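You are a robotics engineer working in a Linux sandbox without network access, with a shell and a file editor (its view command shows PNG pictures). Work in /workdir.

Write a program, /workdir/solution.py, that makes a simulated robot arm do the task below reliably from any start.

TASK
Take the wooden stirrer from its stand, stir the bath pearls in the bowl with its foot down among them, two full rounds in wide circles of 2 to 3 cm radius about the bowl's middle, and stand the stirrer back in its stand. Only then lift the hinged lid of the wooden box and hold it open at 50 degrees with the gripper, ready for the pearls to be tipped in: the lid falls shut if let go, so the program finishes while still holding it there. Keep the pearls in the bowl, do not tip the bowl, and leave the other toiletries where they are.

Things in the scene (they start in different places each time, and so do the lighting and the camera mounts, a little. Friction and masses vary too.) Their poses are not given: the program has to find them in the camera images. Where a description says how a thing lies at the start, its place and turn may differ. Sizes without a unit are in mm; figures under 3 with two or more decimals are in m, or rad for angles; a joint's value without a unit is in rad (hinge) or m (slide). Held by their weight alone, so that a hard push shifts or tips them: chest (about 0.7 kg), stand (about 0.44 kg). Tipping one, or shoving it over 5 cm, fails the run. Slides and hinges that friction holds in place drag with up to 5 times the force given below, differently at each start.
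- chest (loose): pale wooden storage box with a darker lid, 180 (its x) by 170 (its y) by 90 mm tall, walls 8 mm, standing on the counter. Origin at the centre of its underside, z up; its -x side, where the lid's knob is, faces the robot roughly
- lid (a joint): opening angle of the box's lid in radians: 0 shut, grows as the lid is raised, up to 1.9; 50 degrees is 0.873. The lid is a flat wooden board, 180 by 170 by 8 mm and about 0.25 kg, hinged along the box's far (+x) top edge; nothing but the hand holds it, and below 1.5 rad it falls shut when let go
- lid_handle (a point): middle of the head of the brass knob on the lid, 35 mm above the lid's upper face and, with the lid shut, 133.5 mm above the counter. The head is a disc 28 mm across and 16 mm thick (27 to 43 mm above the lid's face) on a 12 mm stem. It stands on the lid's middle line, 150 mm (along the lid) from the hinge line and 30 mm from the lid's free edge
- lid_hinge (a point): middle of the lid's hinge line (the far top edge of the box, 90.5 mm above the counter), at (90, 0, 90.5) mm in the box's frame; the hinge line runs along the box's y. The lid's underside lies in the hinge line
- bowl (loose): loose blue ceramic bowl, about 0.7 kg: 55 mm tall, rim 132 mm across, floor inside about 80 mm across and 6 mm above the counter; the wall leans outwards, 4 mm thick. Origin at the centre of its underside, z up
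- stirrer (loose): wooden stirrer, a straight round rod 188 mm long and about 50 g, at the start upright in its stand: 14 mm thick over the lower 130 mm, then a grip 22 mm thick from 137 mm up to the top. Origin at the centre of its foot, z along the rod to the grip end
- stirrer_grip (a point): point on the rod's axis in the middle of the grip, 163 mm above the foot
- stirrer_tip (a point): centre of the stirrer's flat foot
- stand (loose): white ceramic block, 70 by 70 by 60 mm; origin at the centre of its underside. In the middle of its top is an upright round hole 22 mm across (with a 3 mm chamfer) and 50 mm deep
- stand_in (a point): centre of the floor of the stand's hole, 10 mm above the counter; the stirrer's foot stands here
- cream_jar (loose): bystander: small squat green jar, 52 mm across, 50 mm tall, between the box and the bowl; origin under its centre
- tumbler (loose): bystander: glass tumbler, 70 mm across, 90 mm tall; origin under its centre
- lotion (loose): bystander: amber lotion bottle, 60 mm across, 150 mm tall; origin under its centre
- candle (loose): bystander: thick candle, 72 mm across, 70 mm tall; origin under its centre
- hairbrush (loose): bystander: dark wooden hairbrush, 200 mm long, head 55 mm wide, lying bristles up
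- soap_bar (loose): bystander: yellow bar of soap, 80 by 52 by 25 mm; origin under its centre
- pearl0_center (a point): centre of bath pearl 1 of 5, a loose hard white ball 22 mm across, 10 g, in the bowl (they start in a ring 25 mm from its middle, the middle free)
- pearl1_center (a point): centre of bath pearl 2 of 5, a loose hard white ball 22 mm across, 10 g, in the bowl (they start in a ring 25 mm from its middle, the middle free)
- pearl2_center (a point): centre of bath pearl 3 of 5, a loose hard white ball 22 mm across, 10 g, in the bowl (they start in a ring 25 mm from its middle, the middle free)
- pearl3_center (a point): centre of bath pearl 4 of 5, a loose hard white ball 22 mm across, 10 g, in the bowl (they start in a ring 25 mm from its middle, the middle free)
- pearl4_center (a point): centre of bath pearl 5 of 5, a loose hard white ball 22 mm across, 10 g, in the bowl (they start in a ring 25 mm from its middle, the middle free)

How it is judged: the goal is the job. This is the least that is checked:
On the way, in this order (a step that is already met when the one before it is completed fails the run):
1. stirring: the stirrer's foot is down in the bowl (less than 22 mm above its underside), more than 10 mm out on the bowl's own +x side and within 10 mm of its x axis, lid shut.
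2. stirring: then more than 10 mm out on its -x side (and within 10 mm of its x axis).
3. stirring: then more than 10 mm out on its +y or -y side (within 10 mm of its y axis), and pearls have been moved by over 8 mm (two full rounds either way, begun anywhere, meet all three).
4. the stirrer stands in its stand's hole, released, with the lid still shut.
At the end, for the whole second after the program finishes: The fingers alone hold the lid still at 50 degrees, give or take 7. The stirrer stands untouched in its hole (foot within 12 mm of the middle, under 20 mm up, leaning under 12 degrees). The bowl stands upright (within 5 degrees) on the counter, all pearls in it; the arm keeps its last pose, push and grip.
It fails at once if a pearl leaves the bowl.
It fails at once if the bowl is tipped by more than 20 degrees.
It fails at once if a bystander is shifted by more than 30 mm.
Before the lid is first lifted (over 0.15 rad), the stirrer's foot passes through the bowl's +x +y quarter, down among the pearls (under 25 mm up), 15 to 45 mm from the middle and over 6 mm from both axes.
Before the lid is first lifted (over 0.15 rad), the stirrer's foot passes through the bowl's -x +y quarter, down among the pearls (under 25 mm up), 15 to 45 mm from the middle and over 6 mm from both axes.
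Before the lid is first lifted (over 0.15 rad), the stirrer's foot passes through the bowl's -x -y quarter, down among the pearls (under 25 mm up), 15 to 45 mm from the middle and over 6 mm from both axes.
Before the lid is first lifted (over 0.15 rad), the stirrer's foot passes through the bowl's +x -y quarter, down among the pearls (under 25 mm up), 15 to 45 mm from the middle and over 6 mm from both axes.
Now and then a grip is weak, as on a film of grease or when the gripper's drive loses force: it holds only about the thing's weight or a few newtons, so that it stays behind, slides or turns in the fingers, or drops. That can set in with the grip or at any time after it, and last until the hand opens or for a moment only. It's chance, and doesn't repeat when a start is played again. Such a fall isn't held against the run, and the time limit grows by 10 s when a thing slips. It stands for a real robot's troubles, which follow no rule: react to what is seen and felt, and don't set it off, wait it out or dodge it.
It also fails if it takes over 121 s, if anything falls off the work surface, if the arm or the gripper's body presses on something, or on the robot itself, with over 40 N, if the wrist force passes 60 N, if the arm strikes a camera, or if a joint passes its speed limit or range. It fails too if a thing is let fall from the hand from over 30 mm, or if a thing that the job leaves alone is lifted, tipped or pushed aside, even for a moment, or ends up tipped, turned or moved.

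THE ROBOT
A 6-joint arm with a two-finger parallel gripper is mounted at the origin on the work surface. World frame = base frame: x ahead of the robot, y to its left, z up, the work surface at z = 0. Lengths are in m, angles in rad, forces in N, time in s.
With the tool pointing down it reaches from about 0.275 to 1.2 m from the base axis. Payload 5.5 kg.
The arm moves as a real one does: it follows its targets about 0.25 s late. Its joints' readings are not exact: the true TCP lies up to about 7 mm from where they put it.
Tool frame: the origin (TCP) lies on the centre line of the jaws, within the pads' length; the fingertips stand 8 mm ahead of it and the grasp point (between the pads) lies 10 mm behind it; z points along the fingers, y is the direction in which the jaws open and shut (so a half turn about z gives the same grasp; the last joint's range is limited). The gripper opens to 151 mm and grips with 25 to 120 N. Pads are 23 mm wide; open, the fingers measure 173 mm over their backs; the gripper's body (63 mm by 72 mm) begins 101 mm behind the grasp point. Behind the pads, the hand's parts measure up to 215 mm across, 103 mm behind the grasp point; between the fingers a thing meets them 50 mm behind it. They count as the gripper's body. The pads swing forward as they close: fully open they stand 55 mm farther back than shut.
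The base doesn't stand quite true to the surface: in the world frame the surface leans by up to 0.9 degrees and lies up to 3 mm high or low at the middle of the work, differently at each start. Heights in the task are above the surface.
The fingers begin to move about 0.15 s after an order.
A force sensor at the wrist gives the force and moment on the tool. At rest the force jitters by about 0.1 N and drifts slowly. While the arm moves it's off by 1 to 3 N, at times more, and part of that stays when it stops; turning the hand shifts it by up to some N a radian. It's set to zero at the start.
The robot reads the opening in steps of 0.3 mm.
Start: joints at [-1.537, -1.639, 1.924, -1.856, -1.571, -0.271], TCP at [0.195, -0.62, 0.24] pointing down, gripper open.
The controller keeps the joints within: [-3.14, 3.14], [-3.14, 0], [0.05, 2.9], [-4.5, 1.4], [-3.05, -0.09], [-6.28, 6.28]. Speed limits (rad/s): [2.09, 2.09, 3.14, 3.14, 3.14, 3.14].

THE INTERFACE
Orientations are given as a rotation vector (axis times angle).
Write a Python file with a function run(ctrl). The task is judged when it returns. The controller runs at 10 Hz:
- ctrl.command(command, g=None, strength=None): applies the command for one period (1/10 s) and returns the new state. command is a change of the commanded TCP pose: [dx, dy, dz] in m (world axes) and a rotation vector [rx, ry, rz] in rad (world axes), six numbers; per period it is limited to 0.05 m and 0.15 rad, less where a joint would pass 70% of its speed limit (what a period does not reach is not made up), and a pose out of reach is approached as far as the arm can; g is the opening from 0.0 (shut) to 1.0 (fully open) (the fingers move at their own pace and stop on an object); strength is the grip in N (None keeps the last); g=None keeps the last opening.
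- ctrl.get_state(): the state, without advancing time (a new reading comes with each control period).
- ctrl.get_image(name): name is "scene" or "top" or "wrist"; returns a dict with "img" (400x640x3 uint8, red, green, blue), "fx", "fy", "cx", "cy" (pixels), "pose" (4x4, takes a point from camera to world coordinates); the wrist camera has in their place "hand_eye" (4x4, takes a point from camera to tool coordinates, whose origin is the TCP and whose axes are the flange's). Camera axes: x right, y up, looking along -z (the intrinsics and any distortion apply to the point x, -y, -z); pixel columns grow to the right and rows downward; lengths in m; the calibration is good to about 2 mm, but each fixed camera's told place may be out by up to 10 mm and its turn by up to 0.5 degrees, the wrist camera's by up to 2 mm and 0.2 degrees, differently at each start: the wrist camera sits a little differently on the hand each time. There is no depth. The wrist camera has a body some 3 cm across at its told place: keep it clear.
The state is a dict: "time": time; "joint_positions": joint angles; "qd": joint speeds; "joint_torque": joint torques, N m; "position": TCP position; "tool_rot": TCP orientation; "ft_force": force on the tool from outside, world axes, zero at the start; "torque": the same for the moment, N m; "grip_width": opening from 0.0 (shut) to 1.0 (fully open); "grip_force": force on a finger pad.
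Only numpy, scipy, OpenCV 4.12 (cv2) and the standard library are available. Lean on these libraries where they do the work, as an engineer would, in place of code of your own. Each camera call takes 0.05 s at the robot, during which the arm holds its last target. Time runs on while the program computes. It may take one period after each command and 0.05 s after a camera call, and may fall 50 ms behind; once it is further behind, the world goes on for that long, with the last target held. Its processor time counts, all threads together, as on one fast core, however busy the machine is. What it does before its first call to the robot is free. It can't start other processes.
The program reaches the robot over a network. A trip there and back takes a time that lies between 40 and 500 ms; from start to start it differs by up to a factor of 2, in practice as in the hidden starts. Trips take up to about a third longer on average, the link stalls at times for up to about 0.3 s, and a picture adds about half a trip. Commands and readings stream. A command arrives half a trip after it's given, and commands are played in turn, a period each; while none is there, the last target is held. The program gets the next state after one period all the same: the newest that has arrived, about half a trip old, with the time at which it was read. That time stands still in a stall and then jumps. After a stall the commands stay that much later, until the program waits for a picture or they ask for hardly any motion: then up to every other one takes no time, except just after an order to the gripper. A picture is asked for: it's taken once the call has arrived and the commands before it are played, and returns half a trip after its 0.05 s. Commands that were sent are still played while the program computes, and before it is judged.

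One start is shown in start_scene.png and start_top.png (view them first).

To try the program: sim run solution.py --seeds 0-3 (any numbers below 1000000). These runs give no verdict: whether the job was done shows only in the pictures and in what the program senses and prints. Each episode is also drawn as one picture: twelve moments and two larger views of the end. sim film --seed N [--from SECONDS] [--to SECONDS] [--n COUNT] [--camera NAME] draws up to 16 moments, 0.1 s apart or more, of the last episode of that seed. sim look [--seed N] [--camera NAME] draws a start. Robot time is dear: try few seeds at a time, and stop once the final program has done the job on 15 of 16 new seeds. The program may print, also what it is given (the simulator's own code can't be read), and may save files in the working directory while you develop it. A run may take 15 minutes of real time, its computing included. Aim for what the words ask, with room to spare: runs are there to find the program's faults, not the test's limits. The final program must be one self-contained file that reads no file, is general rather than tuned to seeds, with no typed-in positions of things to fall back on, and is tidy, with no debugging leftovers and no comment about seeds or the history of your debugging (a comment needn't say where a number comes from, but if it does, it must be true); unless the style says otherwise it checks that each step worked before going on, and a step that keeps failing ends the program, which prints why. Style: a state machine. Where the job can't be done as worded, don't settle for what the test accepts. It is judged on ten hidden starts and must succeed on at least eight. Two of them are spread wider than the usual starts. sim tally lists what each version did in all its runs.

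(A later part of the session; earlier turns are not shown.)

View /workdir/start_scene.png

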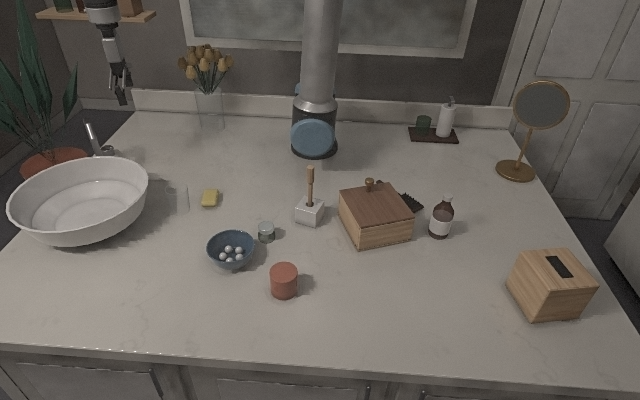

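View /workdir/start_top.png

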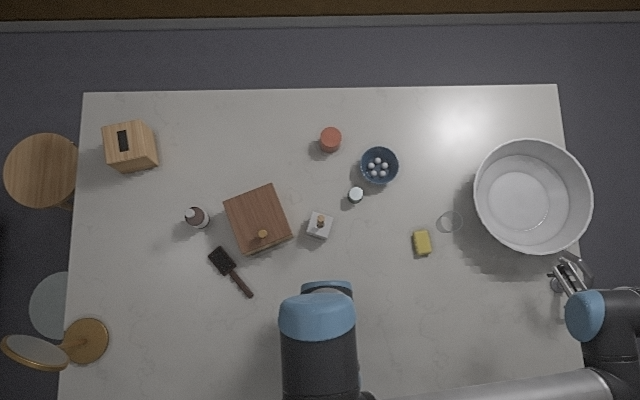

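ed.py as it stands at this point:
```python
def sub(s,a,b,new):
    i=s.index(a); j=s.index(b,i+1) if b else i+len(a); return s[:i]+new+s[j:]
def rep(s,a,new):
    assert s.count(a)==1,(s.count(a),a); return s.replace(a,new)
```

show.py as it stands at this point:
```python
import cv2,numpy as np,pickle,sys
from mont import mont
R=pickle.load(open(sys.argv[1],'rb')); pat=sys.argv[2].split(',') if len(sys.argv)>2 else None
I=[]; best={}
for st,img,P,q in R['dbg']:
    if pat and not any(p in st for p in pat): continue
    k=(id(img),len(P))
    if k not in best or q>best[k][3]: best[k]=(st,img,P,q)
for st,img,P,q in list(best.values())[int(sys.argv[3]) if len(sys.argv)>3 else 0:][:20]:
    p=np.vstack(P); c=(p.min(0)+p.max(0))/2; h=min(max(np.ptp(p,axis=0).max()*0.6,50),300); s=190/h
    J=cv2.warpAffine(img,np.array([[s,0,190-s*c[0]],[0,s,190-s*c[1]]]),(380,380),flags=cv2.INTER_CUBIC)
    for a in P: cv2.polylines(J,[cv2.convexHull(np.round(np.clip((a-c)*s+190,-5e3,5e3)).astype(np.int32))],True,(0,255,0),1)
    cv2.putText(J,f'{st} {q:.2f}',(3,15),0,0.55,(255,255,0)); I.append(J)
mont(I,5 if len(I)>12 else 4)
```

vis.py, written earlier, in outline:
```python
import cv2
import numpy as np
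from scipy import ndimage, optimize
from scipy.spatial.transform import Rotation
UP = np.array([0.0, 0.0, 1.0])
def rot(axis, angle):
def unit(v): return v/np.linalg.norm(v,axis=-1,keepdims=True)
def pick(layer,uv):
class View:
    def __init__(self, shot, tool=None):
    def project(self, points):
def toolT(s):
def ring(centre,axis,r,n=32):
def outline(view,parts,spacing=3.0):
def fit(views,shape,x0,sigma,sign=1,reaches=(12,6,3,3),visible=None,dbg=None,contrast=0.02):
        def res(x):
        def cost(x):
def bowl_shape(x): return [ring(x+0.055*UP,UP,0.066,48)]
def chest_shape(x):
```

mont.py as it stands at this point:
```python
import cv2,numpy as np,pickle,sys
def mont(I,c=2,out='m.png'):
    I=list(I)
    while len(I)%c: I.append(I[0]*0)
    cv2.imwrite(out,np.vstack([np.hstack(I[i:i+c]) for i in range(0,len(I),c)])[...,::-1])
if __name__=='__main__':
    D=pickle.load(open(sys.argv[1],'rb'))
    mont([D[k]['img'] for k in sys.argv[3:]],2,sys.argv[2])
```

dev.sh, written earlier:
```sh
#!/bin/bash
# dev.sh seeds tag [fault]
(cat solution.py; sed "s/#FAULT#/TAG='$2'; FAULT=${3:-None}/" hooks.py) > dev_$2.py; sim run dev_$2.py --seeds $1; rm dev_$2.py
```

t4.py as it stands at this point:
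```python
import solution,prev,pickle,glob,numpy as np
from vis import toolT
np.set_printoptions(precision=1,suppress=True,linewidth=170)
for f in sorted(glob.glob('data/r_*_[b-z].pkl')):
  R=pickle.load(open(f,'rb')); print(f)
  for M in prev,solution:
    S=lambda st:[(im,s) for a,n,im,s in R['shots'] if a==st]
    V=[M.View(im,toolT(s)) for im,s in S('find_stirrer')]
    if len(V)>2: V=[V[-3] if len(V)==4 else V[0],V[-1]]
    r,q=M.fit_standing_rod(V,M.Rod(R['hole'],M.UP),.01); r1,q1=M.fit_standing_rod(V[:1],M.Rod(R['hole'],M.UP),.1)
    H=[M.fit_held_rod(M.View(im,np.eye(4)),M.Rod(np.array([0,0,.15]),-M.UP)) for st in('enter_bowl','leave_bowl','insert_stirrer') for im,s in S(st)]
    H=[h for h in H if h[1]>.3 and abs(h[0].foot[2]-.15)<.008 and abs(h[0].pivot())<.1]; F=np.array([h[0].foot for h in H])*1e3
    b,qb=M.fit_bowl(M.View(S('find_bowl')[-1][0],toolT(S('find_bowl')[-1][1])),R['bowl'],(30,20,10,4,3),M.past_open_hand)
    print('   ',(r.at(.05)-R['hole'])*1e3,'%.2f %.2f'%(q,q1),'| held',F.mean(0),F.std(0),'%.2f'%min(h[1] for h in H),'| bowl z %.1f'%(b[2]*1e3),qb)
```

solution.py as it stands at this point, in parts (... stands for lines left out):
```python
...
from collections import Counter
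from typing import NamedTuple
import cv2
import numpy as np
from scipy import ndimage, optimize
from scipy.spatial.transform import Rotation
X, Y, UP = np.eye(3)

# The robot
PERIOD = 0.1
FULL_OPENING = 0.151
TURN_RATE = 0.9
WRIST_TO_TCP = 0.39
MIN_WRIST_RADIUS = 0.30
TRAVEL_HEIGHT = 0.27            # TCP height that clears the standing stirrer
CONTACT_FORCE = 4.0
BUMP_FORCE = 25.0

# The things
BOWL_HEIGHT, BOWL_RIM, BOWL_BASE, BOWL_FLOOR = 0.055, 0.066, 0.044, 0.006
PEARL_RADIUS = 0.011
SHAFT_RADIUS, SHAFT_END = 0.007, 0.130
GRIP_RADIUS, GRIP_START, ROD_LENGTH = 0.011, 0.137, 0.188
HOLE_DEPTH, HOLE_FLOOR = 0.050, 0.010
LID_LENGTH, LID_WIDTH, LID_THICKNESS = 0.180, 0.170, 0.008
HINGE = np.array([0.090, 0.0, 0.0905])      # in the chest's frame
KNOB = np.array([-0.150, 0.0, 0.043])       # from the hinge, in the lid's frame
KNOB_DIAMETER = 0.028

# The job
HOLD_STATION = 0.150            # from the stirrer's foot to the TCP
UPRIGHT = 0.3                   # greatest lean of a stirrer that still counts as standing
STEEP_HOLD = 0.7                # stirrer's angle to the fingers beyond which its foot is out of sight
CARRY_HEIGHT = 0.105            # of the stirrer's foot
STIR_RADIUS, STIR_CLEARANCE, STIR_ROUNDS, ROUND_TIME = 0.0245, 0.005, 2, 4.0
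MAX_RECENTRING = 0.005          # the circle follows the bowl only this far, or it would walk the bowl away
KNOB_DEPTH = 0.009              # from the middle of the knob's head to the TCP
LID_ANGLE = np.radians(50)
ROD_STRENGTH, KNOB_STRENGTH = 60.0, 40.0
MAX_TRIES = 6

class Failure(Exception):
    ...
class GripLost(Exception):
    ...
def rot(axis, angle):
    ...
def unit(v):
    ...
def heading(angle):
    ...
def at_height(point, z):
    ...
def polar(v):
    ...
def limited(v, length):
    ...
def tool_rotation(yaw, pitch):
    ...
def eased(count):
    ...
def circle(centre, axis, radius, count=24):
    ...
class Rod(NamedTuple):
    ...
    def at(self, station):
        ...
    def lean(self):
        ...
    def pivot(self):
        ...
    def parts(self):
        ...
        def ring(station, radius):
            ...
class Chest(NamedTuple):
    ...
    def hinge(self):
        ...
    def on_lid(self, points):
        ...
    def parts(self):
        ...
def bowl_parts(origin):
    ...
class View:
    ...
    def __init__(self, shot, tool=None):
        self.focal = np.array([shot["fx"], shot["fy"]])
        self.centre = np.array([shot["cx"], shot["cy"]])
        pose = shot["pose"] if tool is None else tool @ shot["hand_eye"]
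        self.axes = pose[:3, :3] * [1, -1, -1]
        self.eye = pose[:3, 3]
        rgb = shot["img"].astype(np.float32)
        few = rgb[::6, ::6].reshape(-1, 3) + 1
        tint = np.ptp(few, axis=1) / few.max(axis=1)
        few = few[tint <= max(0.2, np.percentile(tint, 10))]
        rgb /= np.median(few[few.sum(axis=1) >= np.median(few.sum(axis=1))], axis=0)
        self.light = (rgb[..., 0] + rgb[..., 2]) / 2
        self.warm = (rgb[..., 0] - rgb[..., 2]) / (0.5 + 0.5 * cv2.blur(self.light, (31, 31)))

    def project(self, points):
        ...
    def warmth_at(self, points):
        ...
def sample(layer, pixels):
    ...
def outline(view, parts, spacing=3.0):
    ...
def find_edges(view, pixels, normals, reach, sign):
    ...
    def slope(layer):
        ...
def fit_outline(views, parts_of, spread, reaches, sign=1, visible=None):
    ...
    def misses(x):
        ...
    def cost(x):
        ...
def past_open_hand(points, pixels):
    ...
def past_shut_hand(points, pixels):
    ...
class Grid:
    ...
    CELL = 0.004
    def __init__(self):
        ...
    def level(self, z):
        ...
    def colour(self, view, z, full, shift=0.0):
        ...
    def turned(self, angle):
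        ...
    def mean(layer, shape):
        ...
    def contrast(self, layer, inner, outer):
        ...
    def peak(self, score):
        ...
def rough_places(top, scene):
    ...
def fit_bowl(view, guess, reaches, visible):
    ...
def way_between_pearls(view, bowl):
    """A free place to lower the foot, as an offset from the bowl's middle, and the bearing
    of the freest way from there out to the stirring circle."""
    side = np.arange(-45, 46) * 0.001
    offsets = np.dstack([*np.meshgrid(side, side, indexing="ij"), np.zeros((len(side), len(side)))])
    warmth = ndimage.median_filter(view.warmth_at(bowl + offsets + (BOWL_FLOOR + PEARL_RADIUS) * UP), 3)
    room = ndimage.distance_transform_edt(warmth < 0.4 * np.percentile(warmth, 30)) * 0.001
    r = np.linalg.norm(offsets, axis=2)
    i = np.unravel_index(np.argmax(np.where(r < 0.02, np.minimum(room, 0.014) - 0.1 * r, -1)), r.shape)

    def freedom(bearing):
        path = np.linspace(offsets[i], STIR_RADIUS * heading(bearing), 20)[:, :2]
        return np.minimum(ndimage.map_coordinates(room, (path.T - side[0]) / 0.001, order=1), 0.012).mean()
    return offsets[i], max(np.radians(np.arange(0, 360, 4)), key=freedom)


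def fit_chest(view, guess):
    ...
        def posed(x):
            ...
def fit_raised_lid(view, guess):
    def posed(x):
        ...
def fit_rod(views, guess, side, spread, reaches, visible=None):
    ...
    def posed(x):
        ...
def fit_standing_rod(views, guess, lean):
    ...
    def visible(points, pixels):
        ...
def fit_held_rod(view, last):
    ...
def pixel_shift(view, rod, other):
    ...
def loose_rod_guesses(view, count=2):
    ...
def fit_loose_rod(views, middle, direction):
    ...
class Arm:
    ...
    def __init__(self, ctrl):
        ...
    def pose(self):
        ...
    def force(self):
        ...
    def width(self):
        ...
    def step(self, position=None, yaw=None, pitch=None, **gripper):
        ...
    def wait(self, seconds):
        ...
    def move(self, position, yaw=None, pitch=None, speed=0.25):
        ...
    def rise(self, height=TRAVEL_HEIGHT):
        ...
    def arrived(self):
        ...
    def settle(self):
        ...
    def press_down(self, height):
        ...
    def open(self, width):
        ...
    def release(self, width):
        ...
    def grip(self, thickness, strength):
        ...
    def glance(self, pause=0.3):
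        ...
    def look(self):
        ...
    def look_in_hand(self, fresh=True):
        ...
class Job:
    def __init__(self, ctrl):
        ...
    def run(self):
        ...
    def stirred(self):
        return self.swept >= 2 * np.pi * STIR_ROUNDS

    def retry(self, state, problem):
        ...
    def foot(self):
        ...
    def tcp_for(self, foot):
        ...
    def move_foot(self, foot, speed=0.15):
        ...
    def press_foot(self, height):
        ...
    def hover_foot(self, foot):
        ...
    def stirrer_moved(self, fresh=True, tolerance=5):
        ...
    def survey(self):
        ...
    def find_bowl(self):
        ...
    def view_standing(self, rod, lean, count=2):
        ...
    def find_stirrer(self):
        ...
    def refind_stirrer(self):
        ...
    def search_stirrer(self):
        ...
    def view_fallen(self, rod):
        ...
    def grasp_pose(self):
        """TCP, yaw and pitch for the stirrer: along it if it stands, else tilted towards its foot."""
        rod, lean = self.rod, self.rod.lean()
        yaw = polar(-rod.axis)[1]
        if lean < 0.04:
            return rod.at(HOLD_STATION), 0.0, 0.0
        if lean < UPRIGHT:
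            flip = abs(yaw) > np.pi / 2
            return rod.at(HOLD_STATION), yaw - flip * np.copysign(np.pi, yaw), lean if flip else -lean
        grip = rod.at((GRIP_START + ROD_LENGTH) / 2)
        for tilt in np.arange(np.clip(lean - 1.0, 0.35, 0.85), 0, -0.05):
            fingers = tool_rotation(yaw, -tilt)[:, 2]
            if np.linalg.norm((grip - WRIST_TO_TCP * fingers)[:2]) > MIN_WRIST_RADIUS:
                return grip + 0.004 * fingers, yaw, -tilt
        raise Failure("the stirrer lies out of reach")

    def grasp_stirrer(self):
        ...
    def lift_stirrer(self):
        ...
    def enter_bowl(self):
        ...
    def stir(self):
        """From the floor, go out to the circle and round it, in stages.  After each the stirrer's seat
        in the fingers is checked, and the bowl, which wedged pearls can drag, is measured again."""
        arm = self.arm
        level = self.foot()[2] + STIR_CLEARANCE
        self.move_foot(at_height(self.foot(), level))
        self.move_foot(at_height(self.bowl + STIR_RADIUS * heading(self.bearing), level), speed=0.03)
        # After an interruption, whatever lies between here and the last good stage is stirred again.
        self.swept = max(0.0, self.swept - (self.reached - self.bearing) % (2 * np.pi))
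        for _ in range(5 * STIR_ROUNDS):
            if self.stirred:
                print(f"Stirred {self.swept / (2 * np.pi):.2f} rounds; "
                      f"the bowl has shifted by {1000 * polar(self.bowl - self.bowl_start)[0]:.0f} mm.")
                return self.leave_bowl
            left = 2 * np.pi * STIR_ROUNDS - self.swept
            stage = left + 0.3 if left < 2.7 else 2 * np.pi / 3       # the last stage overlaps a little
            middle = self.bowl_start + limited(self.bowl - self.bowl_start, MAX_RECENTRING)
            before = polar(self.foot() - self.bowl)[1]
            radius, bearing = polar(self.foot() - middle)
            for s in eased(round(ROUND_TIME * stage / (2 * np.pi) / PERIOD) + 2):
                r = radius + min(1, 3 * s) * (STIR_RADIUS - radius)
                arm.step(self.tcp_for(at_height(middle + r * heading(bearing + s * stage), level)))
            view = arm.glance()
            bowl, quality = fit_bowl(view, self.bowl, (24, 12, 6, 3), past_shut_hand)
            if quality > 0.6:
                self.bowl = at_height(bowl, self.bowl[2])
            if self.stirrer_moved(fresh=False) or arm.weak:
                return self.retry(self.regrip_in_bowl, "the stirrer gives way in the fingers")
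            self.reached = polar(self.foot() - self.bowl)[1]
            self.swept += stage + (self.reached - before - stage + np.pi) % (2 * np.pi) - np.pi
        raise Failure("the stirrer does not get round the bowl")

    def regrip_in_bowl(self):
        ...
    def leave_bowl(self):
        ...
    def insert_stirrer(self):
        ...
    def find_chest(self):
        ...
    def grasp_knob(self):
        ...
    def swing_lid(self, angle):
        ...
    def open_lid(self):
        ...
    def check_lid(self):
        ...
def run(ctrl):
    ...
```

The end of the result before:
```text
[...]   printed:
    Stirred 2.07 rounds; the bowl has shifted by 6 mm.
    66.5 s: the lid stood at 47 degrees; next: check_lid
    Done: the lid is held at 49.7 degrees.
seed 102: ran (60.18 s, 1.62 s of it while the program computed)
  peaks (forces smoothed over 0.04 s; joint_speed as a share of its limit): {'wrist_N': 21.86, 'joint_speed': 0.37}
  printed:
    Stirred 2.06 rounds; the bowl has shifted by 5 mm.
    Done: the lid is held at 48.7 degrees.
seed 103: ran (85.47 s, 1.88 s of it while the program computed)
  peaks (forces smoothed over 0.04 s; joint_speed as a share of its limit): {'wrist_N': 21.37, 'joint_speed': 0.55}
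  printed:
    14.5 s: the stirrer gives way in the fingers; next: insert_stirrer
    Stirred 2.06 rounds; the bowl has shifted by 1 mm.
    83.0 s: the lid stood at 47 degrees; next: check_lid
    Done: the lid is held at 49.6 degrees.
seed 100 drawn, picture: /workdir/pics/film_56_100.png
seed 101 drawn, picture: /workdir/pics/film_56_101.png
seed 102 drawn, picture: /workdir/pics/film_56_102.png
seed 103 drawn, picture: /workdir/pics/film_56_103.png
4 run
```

```bash
cd /workdir; sim film --seed 103 --from 12.2 --to 15.2 --n 16 --camera wrist; python3 -c "
import cv2,numpy as np
I=[cv2.imread(f'pics/film_56_{s}.png')[675:] for s in range(100,104)]
cv2.imwrite('m.png',np.vstack(I))"; sed -n 828p solution.py
```

View /workdir/m.png

View /workdir/pics/part_8_103.png

```text
picture: /workdir/pics/part_8_103.png
            return self.retry(self.refind_stirrer if standing else self.search_stirrer, "the grip on the stirrer is weak")
```

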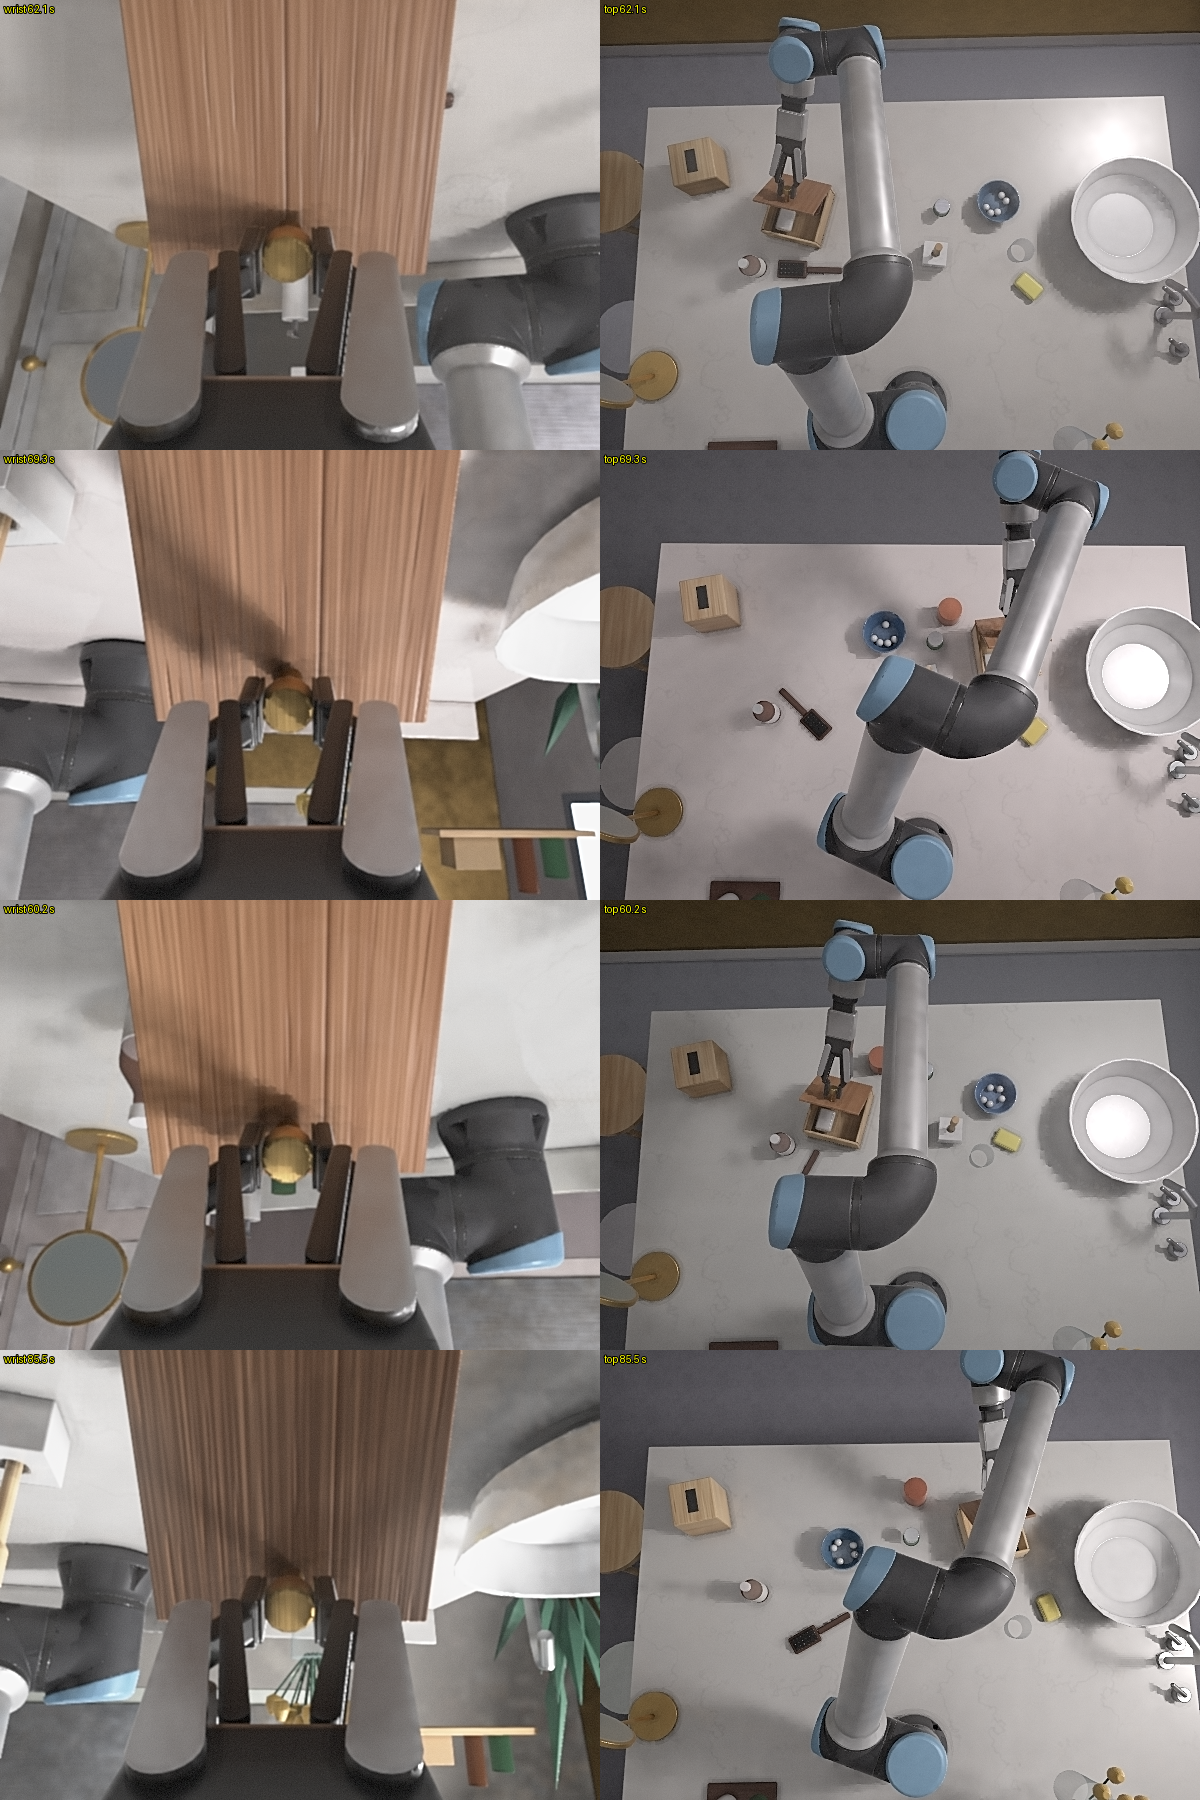

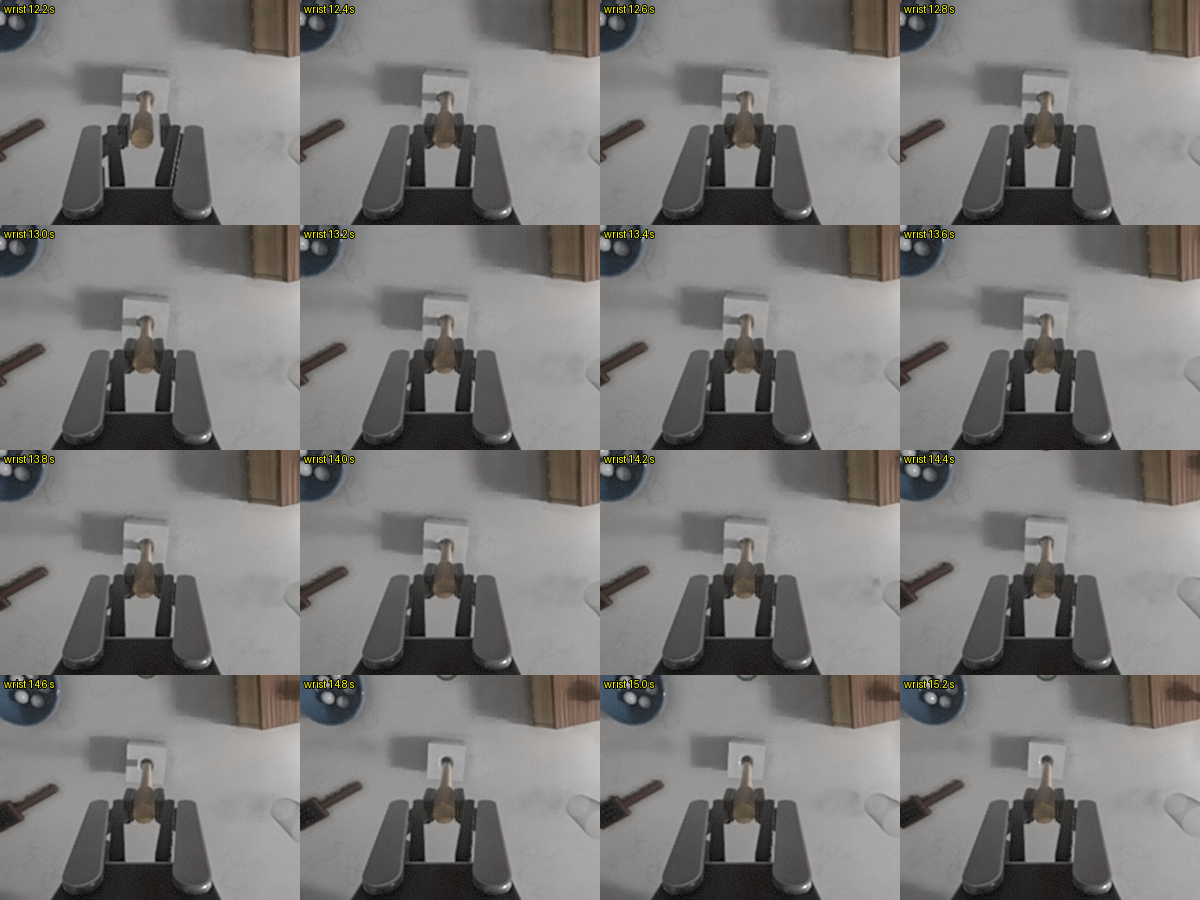

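```bash
cd /workdir; python3 - <<'E'
from ed import *
s=open('solution.py').read()
s=rep(s,'''            return self.retry(self.refind_stirrer if standing else self.search_stirrer, "the grip on the stirrer is weak")''','''            find_again = self.refind_stirrer if standing else self.search_stirrer
            return self.retry(find_again, "the grip on the stirrer is weak")''')
s=rep(s,"MIN_WRIST_RADIUS = 0.30","WRIST_REACH = 0.30, 1.20        # from the base's axis")
s=rep(s,"if np.linalg.norm((grip - WRIST_TO_TCP * fingers)[:2]) > MIN_WRIST_RADIUS:","if WRIST_REACH[0] < polar(grip - WRIST_TO_TCP * fingers)[0] < WRIST_REACH[1]:")
s=rep(s,"STIR_RADIUS, STIR_CLEARANCE, STIR_ROUNDS, ROUND_TIME = 0.0245, 0.005, 2, 4.0","STIR_RADIUS, STIR_CLEARANCE, ROUND_TIME = 0.0245, 0.005, 4.0\nSTIR_ANGLE = 2.05 * 2 * np.pi   # two full rounds and a little overlap")
s=rep(s,"self.swept >= 2 * np.pi * STIR_ROUNDS","self.swept >= STIR_ANGLE")
s=rep(s,"range(5 * STIR_ROUNDS)","range(12)")
s=rep(s,"2 * np.pi * STIR_ROUNDS - self.swept","STIR_ANGLE - self.swept")
s=rep(s,"stage = left + 0.3 if left < 2.7 else 2 * np.pi / 3       # the last stage overlaps a little","stage = left + 0.3 if left < 2.7 else STIR_ANGLE / 6")
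open('solution.py','w').write(s)
E
./dev.sh 103 i "('enter_bowl',1,'flag')" | grep -v fit_bowl; python3 show.py $(ls -t data/r_*|head -1) lift,enter,regrip
```

View /workdir/m.png

```text
seed 103: ran (71.62 s, 2.4 s of it while the program computed)
  peaks (forces smoothed over 0.04 s; joint_speed as a share of its limit): {'wrist_N': 20.97, 'joint_speed': 0.55}
  printed:
    [0.0] survey
    [1.1] find_bowl
          maxF 3.3
    [5.2] find_stirrer
          fit_standing_rod [452.6  -6.5   4.1] ax [-0.001  0.004  1.   ] q=0.90
          fit_standing_rod [453.5  -5.    7.8] ax [-0.     0.002  1.   ] q=0.92
    [9.1] grasp_stirrer
          maxF 7.9
    [12.0] lift_stirrer
          fit_held_rod [ -0.8   0.  150.6] piv -0.2 q=0.92
          fit_held_rod [  1.9   0.7 151.4] piv 0.8 q=0.99
          maxF 8.2
    [14.0] enter_bowl
      FAULT ('enter_bowl', 1, 'flag')
          fit_held_rod [  1.6   1.  152.2] piv 0.8 q=0.93
          way_between_pearls (array([  3., -10.,   0.]), 296)
          fit_held_rod [  1.6   0.7 152.1] piv 0.8 q=0.98
          fit_held_rod [  1.6   0.5 152.1] piv 0.8 q=0.99
          press 8.7 above limit [-0.6271 -0.433   7.8118]
    23.8 s: the stirrer gives way in the fingers; next: regrip_in_bowl
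          maxF 12.2
    [23.8] regrip_in_bowl
          fit_held_rod [ -1.2   0.2 151.1] piv -0.3 q=0.89
          fit_held_rod [  1.   -0.  151.9] piv 0.6 q=0.87
          press 5.8 above limit [-0.1127  0.152   4.7269]
          fit_held_rod [  0.3   0.2 152.3] piv 0.3 q=0.95
          maxF 17.8
    [27.1] stir
          fit_held_rod [  1.3   1.2 152.9] piv 0.7 q=0.95
          fit_held_rod [  2.6   0.7 152.9] piv 1.1 q=0.98
          fit_held_rod [  0.7  -0.2 152.7] piv 0.5 q=0.83
          fit_held_rod [  1.7   1.7 153. ] piv 0.9 q=0.92
          fit_held_rod [  2.8   0.3 153. ] piv 1.2 q=1.00
          fit_held_rod [  1.3   0.4 152.8] piv 0.7 q=0.93
    Stirred 2.14 rounds; the bowl has shifted by 9 mm.
          maxF 4.4
    [42.7] leave_bowl
          fit_held_rod [  1.6   0.8 153. ] piv 0.8 q=1.00
    [44.7] insert_stirrer
          fit_held_rod [  1.1   0.8 153.1] piv 0.7 q=0.92
          fit_held_rod [  1.3   0.8 153.1] piv 0.8 q=0.98
          press 0.0 above limit None
          fit_held_rod [  0.9   0.6 153.2] piv 0.7 q=0.94
          press 7.2 above limit [-0.1147  0.8928  6.3777]
          maxF 19.8
    [55.0] refind_stirrer
          fit_standing_rod [449.6  -7.3   4.3] ax [-0.004  0.024  1.   ] q=0.95
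    [57.5] find_chest
          fit_chest [ 0.625  -0.2489  0.0008] 0.214 q=1.00
          maxF 3.6
    [60.1] grasp_knob
          maxF 8.2
    [63.3] open_lid
          maxF 8.6
    [67.1] check_lid
          fit_raised_lid [ 8.0753 -0.7067  3.8192] 46.6 knob [-0.1216  2.4741 -8.5028] q=0.97
    68.7 s: the lid stood at 47 degrees; next: check_lid
    [68.7] check_lid
          fit_raised_lid [ 9.2608 -0.47    3.8766] 49.6 knob [-0.1607  2.5639 -8.6131] q=0.97
    Done: the lid is held at 49.6 degrees.
          maxF 3.1
    /workdir/data/r_600_i.pkl
seed 103 drawn, picture: /workdir/pics/film_57_103.png
1 run
```

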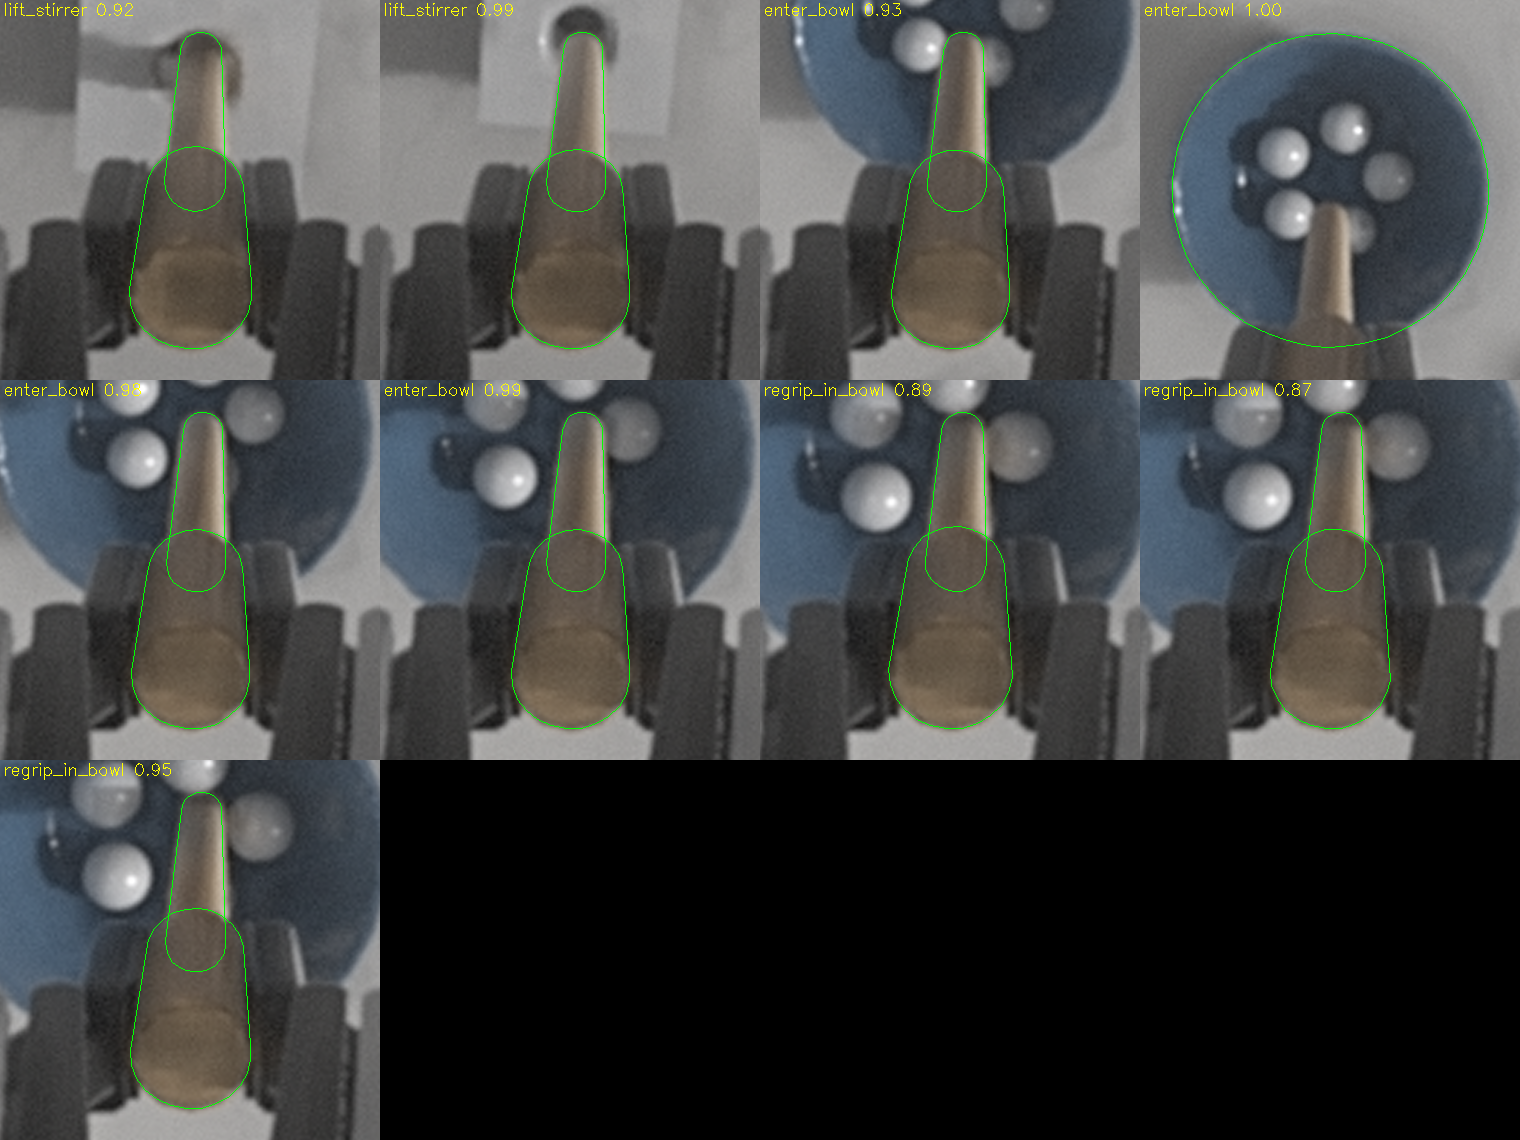

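```bash
cd /workdir; python3 - <<'E'
from ed import *
s=open('solution.py').read()
s=sub(s,"    warmth = ndimage.median_filter(view.warmth_at(bowl","    r = np.linalg.norm(offsets",'''    pixels = view.project(bowl + offsets + (BOWL_FLOOR + PEARL_RADIUS) * UP)
    light = cv2.GaussianBlur(sample(view.light, pixels), (0, 0), 1.5)
    blue = -cv2.GaussianBlur(sample(view.tint, pixels), (0, 0), 1.5) / (light + 0.02)    # the same in shadow
    room = ndimage.distance_transform_edt(blue > 0.45 * np.percentile(blue, 70)) * 0.001
''')
s=rep(s,"        self.warm = (rgb[..., 0] - rgb[..., 2]) / (0.5","        self.tint = rgb[..., 0] - rgb[..., 2]\n        self.warm = self.tint / (0.5")
s=rep(s,"        tint = np.ptp(few, axis=1) / few.max(axis=1)\n        few = few[tint <= max(0.2, np.percentile(tint, 10))]\n","        saturation = np.ptp(few, axis=1) / few.max(axis=1)\n        few = few[saturation <= max(0.2, np.percentile(saturation, 10))]      # greys, for the white balance\n")
open('solution.py','w').write(s)
E
cat > t6.py <<'E'
from solution import *
import solution
from vis import toolT
from mont import mont
import pickle,glob
I=[]; _d=ndimage.distance_transform_edt; M=[]
def d(m): M.append(m); return _d(m)
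ndimage.distance_transform_edt=d
for f in sorted(glob.glob('data/r_*_[b-z].pkl')):
  R=pickle.load(open(f,'rb'))
  S=[(im,s) for a,_,im,s in R['shots'] if a=='enter_bowl' and s['position'][2]>.24 and s['grip_width']*151>15 and abs(s['qd']).max()<.005]
  for im,s in S[-1:]:
    v=View(im,toolT(s)); b,q=fit_bowl(v,at_height(s['position'],R['bowl'][2]),(24,12,6,3),past_shut_hand); o,be=way_between_pearls(v,b)
    a=np.linspace(-.045,.045,273); X_,Y_=np.meshgrid(a,a,indexing='ij')
    J=cv2.remap(im['img'],v.project(b+np.dstack([X_,Y_,0*X_+.017])).astype(np.float32),None,cv2.INTER_CUBIC)
    cv2.drawContours(J,cv2.findContours(cv2.resize(M[-1].astype(np.uint8),(273,273),interpolation=0),cv2.RETR_LIST,1)[0],-1,(255,255,0))
    p=lambda o:(int(136+o[1]*3030),int(136+o[0]*3030)); cv2.circle(J,p(o),21,(0,255,0)); cv2.line(J,p(o),p(.0245*heading(be)),(0,255,0)); I.append(J)
mont(I,5)
E
python3 t6.py
```

View /workdir/m.png

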